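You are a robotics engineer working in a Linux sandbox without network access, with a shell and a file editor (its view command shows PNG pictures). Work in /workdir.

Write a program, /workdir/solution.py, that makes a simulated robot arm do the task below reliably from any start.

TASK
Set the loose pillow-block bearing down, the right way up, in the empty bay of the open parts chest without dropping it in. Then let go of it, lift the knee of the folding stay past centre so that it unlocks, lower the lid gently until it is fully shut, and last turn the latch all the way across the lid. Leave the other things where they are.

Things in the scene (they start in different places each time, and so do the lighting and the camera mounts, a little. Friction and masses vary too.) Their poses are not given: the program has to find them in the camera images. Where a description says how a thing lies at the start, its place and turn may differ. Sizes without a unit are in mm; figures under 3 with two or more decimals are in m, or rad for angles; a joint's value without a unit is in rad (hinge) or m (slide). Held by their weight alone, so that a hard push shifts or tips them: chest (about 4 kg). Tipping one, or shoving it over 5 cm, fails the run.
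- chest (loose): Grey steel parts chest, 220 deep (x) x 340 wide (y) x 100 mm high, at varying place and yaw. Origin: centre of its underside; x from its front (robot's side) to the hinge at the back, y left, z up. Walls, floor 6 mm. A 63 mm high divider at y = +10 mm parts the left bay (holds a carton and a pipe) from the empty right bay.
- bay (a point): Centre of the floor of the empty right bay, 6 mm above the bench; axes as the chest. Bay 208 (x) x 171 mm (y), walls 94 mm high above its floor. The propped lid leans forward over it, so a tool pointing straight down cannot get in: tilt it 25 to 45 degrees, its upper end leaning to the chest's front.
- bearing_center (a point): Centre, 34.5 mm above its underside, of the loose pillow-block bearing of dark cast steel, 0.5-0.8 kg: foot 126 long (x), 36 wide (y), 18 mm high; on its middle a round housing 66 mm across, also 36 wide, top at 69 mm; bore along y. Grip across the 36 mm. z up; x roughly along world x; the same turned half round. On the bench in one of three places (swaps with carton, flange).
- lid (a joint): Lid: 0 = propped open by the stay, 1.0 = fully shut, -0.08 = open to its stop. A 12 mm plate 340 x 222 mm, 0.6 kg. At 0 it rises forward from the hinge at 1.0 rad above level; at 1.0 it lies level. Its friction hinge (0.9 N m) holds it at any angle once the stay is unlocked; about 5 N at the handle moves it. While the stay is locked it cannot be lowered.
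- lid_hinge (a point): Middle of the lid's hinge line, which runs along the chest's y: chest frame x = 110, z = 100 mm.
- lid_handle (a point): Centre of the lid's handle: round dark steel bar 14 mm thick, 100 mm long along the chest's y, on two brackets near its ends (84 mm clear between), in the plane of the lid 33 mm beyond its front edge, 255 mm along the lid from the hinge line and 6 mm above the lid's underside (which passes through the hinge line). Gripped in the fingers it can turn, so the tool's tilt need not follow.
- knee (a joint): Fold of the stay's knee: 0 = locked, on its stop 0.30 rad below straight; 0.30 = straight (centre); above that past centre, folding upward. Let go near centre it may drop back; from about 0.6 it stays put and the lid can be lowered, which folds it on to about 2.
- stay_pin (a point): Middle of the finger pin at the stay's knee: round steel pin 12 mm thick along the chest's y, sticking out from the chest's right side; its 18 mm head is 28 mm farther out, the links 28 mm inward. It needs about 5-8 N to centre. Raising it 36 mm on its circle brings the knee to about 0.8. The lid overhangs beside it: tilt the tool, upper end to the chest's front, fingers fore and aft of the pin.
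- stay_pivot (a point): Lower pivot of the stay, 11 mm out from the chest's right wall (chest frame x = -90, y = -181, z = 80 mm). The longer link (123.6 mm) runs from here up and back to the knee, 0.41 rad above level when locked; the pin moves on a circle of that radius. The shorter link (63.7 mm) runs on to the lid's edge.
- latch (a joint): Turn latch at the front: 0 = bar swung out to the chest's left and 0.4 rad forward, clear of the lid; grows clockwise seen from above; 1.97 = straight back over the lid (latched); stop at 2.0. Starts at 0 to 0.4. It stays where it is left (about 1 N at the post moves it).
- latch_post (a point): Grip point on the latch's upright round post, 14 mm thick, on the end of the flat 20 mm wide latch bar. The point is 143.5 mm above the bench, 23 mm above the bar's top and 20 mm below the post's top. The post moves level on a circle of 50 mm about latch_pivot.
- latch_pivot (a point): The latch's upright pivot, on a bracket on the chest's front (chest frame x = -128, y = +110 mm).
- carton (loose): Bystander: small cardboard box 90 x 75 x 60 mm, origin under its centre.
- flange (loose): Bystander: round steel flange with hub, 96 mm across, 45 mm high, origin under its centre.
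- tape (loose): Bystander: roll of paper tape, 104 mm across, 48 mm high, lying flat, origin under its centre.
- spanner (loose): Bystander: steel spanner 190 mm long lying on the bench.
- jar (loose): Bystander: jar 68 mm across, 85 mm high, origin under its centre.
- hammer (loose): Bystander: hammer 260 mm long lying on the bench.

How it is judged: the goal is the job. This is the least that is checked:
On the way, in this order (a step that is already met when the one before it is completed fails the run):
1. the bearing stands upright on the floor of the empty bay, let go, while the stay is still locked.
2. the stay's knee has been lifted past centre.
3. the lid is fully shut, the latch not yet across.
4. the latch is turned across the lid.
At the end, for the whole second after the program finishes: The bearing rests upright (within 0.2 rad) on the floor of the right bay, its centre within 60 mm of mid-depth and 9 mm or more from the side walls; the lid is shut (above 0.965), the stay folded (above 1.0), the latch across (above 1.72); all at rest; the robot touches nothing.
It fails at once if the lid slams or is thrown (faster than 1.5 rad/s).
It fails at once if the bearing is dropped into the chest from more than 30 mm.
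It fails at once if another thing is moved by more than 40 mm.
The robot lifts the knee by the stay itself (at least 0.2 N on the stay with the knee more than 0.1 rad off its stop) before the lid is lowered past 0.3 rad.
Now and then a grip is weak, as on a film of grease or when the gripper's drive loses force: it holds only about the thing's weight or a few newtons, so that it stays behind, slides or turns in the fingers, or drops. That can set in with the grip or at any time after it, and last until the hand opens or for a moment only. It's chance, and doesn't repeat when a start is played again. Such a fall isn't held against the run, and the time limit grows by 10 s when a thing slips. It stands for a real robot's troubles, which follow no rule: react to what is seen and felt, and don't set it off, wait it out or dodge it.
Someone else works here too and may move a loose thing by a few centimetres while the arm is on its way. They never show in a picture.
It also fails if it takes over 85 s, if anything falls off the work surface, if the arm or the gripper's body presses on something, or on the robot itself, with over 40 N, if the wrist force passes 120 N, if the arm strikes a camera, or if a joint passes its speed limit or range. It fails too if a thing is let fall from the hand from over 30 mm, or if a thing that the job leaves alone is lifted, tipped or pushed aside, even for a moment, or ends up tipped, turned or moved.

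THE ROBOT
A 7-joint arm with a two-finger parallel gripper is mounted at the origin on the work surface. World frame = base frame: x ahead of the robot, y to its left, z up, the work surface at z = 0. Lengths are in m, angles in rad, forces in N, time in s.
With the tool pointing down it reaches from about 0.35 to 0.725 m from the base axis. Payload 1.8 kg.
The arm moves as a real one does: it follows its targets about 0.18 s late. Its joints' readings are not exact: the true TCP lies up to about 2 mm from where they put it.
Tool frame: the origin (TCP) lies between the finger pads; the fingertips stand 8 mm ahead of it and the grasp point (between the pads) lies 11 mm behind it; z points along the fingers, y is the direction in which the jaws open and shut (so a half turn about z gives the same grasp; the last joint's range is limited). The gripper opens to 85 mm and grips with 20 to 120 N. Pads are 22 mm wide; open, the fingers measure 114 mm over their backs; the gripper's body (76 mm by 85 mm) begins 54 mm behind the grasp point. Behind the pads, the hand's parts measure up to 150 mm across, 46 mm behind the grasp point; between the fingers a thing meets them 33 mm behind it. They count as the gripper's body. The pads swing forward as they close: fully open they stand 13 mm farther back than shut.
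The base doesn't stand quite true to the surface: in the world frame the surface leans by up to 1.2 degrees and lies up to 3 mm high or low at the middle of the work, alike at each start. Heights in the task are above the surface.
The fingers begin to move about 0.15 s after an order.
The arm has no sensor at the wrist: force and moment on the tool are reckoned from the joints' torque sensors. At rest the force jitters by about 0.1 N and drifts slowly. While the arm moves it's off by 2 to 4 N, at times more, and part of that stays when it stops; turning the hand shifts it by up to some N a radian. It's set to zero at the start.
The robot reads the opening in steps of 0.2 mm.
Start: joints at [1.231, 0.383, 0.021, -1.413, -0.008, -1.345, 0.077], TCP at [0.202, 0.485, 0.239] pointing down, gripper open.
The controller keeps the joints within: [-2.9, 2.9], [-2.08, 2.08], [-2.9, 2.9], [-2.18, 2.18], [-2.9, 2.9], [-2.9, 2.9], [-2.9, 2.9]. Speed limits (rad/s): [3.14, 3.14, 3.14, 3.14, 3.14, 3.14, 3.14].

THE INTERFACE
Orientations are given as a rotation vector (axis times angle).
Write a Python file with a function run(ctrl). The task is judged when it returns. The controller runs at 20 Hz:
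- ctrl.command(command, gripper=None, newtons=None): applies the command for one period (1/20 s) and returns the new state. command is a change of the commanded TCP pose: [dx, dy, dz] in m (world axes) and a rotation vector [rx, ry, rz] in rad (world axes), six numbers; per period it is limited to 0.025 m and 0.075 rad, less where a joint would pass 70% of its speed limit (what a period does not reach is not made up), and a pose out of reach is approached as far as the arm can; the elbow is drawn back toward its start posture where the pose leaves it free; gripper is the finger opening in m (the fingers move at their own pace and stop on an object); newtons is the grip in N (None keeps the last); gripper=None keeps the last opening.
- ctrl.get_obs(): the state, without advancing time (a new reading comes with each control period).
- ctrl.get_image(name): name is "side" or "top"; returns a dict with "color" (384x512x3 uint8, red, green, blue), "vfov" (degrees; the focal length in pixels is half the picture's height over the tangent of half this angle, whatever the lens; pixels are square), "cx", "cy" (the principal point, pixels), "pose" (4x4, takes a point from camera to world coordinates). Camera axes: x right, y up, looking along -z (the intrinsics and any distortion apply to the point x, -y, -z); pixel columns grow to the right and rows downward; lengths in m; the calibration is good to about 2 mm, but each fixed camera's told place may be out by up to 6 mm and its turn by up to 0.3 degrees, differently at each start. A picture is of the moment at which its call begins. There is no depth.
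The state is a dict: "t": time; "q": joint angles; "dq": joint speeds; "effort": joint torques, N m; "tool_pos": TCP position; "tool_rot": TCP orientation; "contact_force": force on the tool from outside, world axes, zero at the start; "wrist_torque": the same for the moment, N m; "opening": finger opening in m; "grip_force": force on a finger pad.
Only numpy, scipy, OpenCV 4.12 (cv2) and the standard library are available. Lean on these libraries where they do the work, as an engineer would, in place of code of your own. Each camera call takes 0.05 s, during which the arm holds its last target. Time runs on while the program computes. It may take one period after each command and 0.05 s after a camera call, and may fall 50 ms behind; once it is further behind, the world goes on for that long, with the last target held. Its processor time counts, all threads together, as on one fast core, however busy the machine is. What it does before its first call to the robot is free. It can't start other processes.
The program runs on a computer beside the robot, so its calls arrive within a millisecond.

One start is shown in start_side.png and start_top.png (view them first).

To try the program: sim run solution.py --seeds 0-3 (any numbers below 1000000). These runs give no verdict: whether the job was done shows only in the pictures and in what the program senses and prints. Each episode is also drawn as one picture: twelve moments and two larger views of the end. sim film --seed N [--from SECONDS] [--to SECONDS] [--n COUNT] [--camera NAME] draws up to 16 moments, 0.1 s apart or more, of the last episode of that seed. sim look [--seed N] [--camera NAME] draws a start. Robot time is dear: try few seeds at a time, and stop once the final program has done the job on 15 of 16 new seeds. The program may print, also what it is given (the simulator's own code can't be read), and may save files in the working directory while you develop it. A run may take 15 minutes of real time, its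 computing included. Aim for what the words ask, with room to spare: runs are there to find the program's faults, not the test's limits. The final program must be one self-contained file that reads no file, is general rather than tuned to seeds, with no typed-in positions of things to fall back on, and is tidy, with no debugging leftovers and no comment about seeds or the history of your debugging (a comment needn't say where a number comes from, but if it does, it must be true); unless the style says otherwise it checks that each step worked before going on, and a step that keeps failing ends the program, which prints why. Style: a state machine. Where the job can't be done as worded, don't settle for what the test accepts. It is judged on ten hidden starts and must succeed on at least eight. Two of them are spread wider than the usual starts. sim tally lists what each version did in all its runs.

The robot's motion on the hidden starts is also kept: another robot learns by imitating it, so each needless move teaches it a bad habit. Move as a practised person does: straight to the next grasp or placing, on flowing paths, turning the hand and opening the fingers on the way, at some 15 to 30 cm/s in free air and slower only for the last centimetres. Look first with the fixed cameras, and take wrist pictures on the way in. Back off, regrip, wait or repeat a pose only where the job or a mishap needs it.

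View /workdir/start_side.png

View /workdir/start_top.png

```bash
cd /workdir; ls -la; sim --help; sim run --help; sim look --help; sim film --help; nproc; python3 -c "import sys,scipy,cv2,numpy;print(sys.version,scipy.__version__,numpy.__version__)"; pip list 2>/dev/null
```

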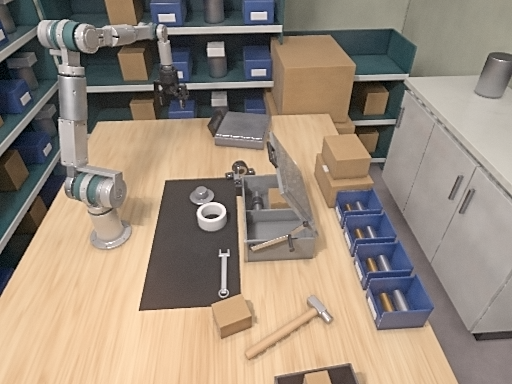

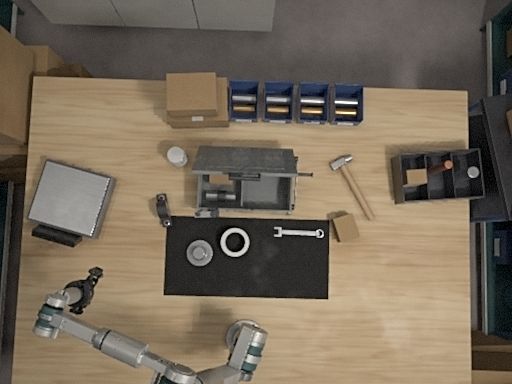

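```text
total 572
drwxr-xr-x  3 agent agent   4096 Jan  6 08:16 .
drwxr-xr-x 23 root  root    4096 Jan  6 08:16 ..
drwxr-xr-x  2 agent agent   4096 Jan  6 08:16 pics
-rw-r--r--  1 agent agent 293728 Jan  1  1970 start_side.png
-rw-r--r--  1 agent agent 278135 Jan  1  1970 start_top.png
usage: sim [-h] {run,look,film,tally} ...

positional arguments:
  {run,look,film,tally}

options:
  -h, --help            show this help message and exit
usage: sim run [-h] [--seeds SEEDS] [--film] program

positional arguments:
  program

options:
  -h, --help     show this help message and exit
  --seeds SEEDS
  --film
usage: sim look [-h] [--seed SEED] [--camera CAMERA]

options:
  -h, --help       show this help message and exit
  --seed SEED
  --camera CAMERA
usage: sim film [-h] [--seed SEED] [--from START] [--to STOP] [--n N]
                [--camera CAMERA]

options:
  -h, --help       show this help message and exit
  --seed SEED
  --from START
  --to STOP
  --n N
  --camera CAMERA
4
3.13.15 (main, Aug  5 2026, 12:25:43) [GCC 15.3.0] 1.16.1 2.3.5
```

```bash
cd /workdir; ls pics; sim tally; for s in 1 2; do sim look --seed $s; done; ls pics; python3 -c "
import cv2
a=cv2.imread('start_side.png');b=cv2.imread('start_top.png')
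print(a.shape)
cv2.imwrite('z1.png',cv2.resize(a[120:290,180:350],None,fx=6,fy=6,interpolation=cv2.INTER_CUBIC))
cv2.imwrite('z2.png',cv2.resize(b[120:280,140:370],None,fx=6,fy=6,interpolation=cv2.INTER_CUBIC))"
```

View /workdir/z1.png

View /workdir/z2.png

```text
no runs yet
picture: /workdir/pics/look_1.png
picture: /workdir/pics/look_2.png
look_1.png
look_2.png
(384, 512, 3)
```

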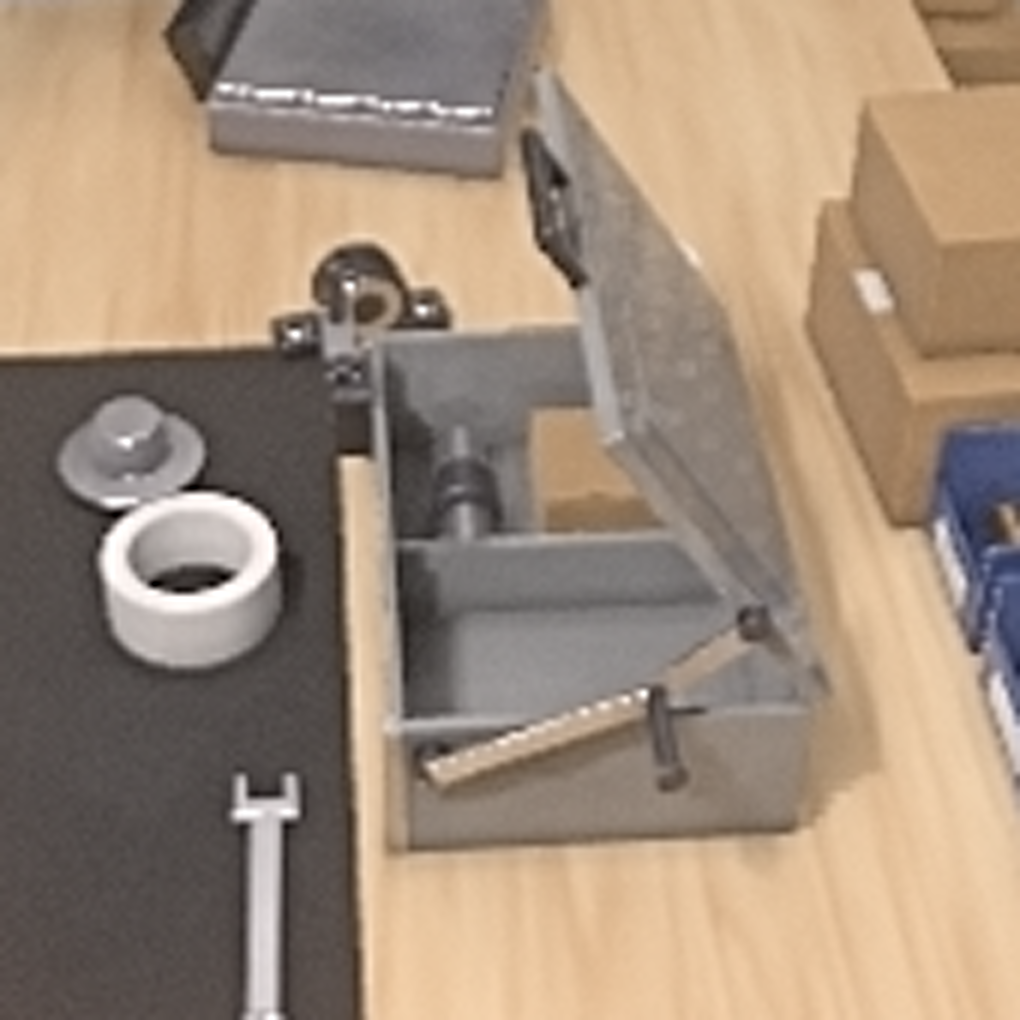

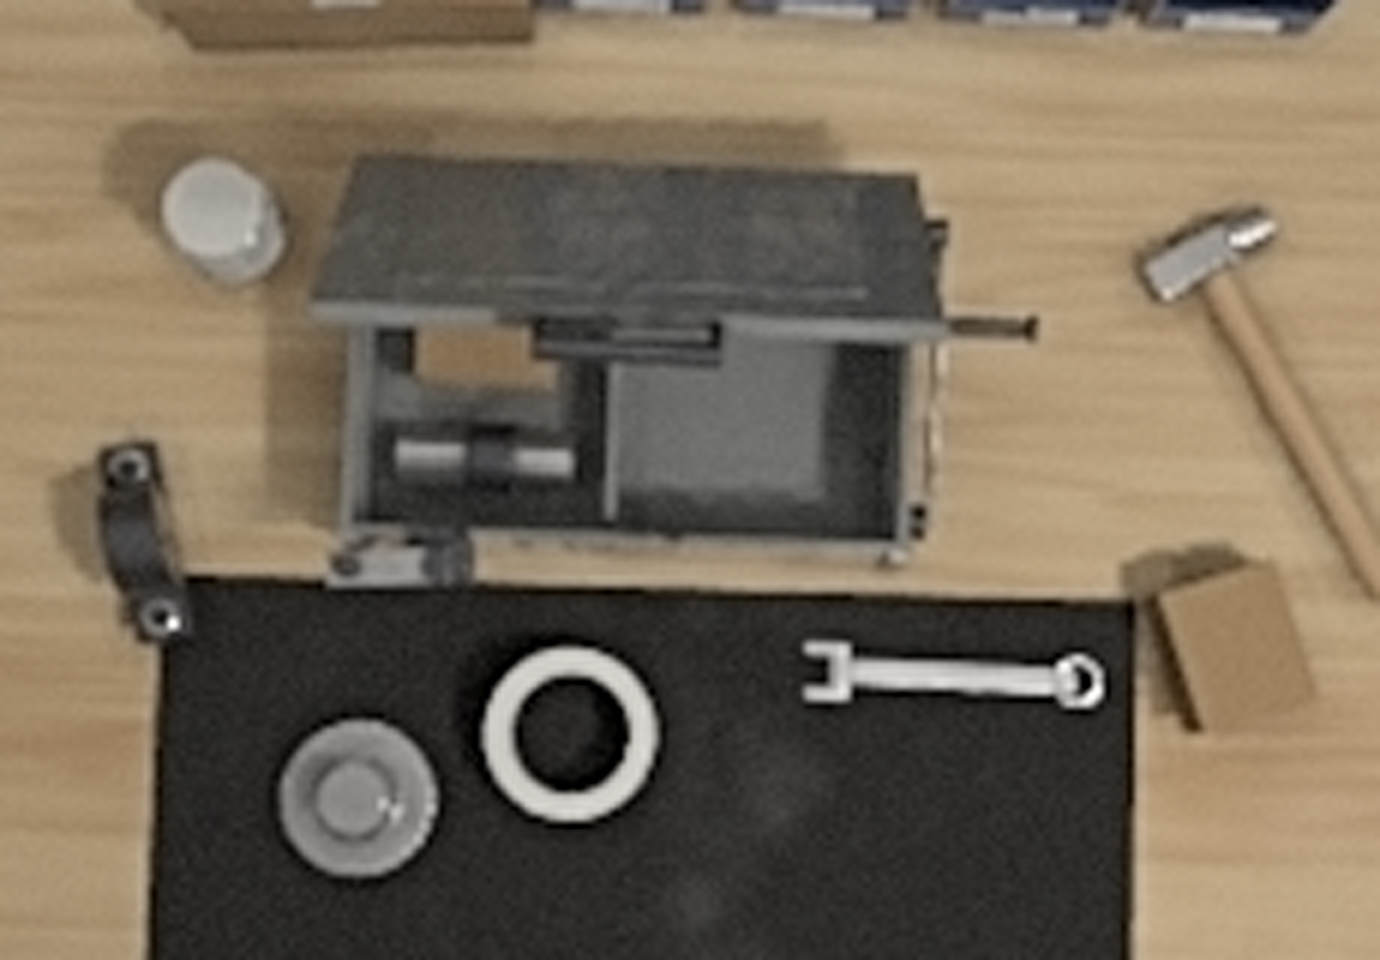

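```bash
cd /workdir; mkdir -p data; cat > grab.py <<'E'
import pickle, numpy as np, glob
def run(ctrl):
    o=ctrl.get_obs()
    d={'obs':o,'imgs':[(n,ctrl.get_image(n)) for n in ('top','side','top','side')]}
    k=len(glob.glob('/workdir/data/s*.pkl'))
    import time
    name='/workdir/data/s_%d.pkl'%time.time_ns()
    pickle.dump(d,open(name,'wb'))
    print(name)
    np.set_printoptions(precision=4,suppress=True)
    print(o)
    for n,i in d['imgs'][:2]: print(n,{k:v for k,v in i.items() if k!='color'})
E
time sim run grab.py --seeds 0-1; ls data pics
```

View /workdir/pics/look_1.png

```text
seed 0: ran (1.5 s)
  peaks (forces smoothed over 0.04 s; joint_speed as a share of its limit): {'wrist_N': 0.36, 'joint_speed': 0.01}
  printed:
    /workdir/data/s_1799223472506621882.pkl
    {'t': 0.0, 'q': array([ 1.2288,  0.3833,  0.0255, -1.4137,  0.0028, -1.3476,  0.0756]), 'dq': array([-0.0028, -0.0017, -0.0018,  0.002 ,  0.0098,  0.0045,  0.0004]), 'effort': array([  0.1975, -22.0881,  -0.7004,  10.7092,  -0.3486,  -0.0711,
             0.0067]), 'tool_pos': array([0.1979, 0.4853, 0.2387]), 'tool_rot': array([-2.6069, -1.739 ,  0.0154]), 'contact_force': array([0., 0., 0.]), 'wrist_torque': array([-0.0028, -0.0018, -0.0043]), 'grip_force': 0.0, 'opening': 0.08544}
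    top {'vfov': 46.765241097662944, 'cx': 255.91444777115572, 'cy': 198.9788830745459, 'pose': array([[-0.0074,  0.9951, -0.0988,  0.349 ],
           [-0.9999, -0.0058,  0.016 ,  0.0047],
           [ 0.0154,  0.0989,  0.995 ,  1.6941],
           [ 0.    ,  0.    ,  0.    ,  1.    ]])}
    side {'vfov': 56.22270524322596, 'cx': 253.21331612231873, 'cy': 187.7263042290154, 'pose': array([[ 0.9996,  0.0061, -0.0284,  0.4669],
           [-0.0256,  0.645 , -0.7638, -0.887 ],
           [ 0.0137,  0.7642,  0.6448,  0.9285],
           [ 0.    ,  0.    ,  0.    ,  1.    ]])}
seed 1: ran (1.5 s)
  peaks (forces smoothed over 0.04 s; joint_speed as a share of its limit): {'wrist_N': 0.36, 'joint_speed': 0.01}
  printed:
    /workdir/data/s_1799223471581404641.pkl
    {'t': 0.0, 'q': array([ 1.2288,  0.3833,  0.0255, -1.4137,  0.0028, -1.3476,  0.0756]), 'dq': array([-0.0024, -0.0008,  0.0032,  0.0042,  0.0102,  0.0026,  0.0011]), 'effort': array([  0.1984, -22.0809,  -0.6969,  10.7178,  -0.3422,  -0.0684,
             0.0065]), 'tool_pos': array([0.1979, 0.4853, 0.2386]), 'tool_rot': array([-2.6069, -1.739 ,  0.0154]), 'contact_force': array([0., 0., 0.]), 'wrist_torque': array([ 0.0042, -0.0096,  0.0028]), 'grip_force': 0.0, 'opening': 0.08544}
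    top {'vfov': 46.765241097662944, 'cx': 255.91444777115572, 'cy': 198.9788830745459, 'pose': array([[-0.0201,  0.9942, -0.1058,  0.3313],
           [-0.9997, -0.0189,  0.0124,  0.0156],
           [ 0.0104,  0.106 ,  0.9943,  1.7149],
           [ 0.    ,  0.    ,  0.    ,  1.    ]])}
    side {'vfov': 56.22270524322596, 'cx': 253.21331612231873, 'cy': 187.7263042290154, 'pose': array([[ 0.9987,  0.0428, -0.0271,  0.4663],
           [-0.0486,  0.6532, -0.7556, -0.8725],
           [-0.0147,  0.7559,  0.6545,  0.9427],
           [ 0.    ,  0.    ,  0.    ,  1.    ]])}
2 run
data:
s_1799223471581404641.pkl
s_1799223472506621882.pkl

pics:
look_1.png
look_2.png

real	0m5.556s
user	0m0.029s
sys	0m0.004s
```

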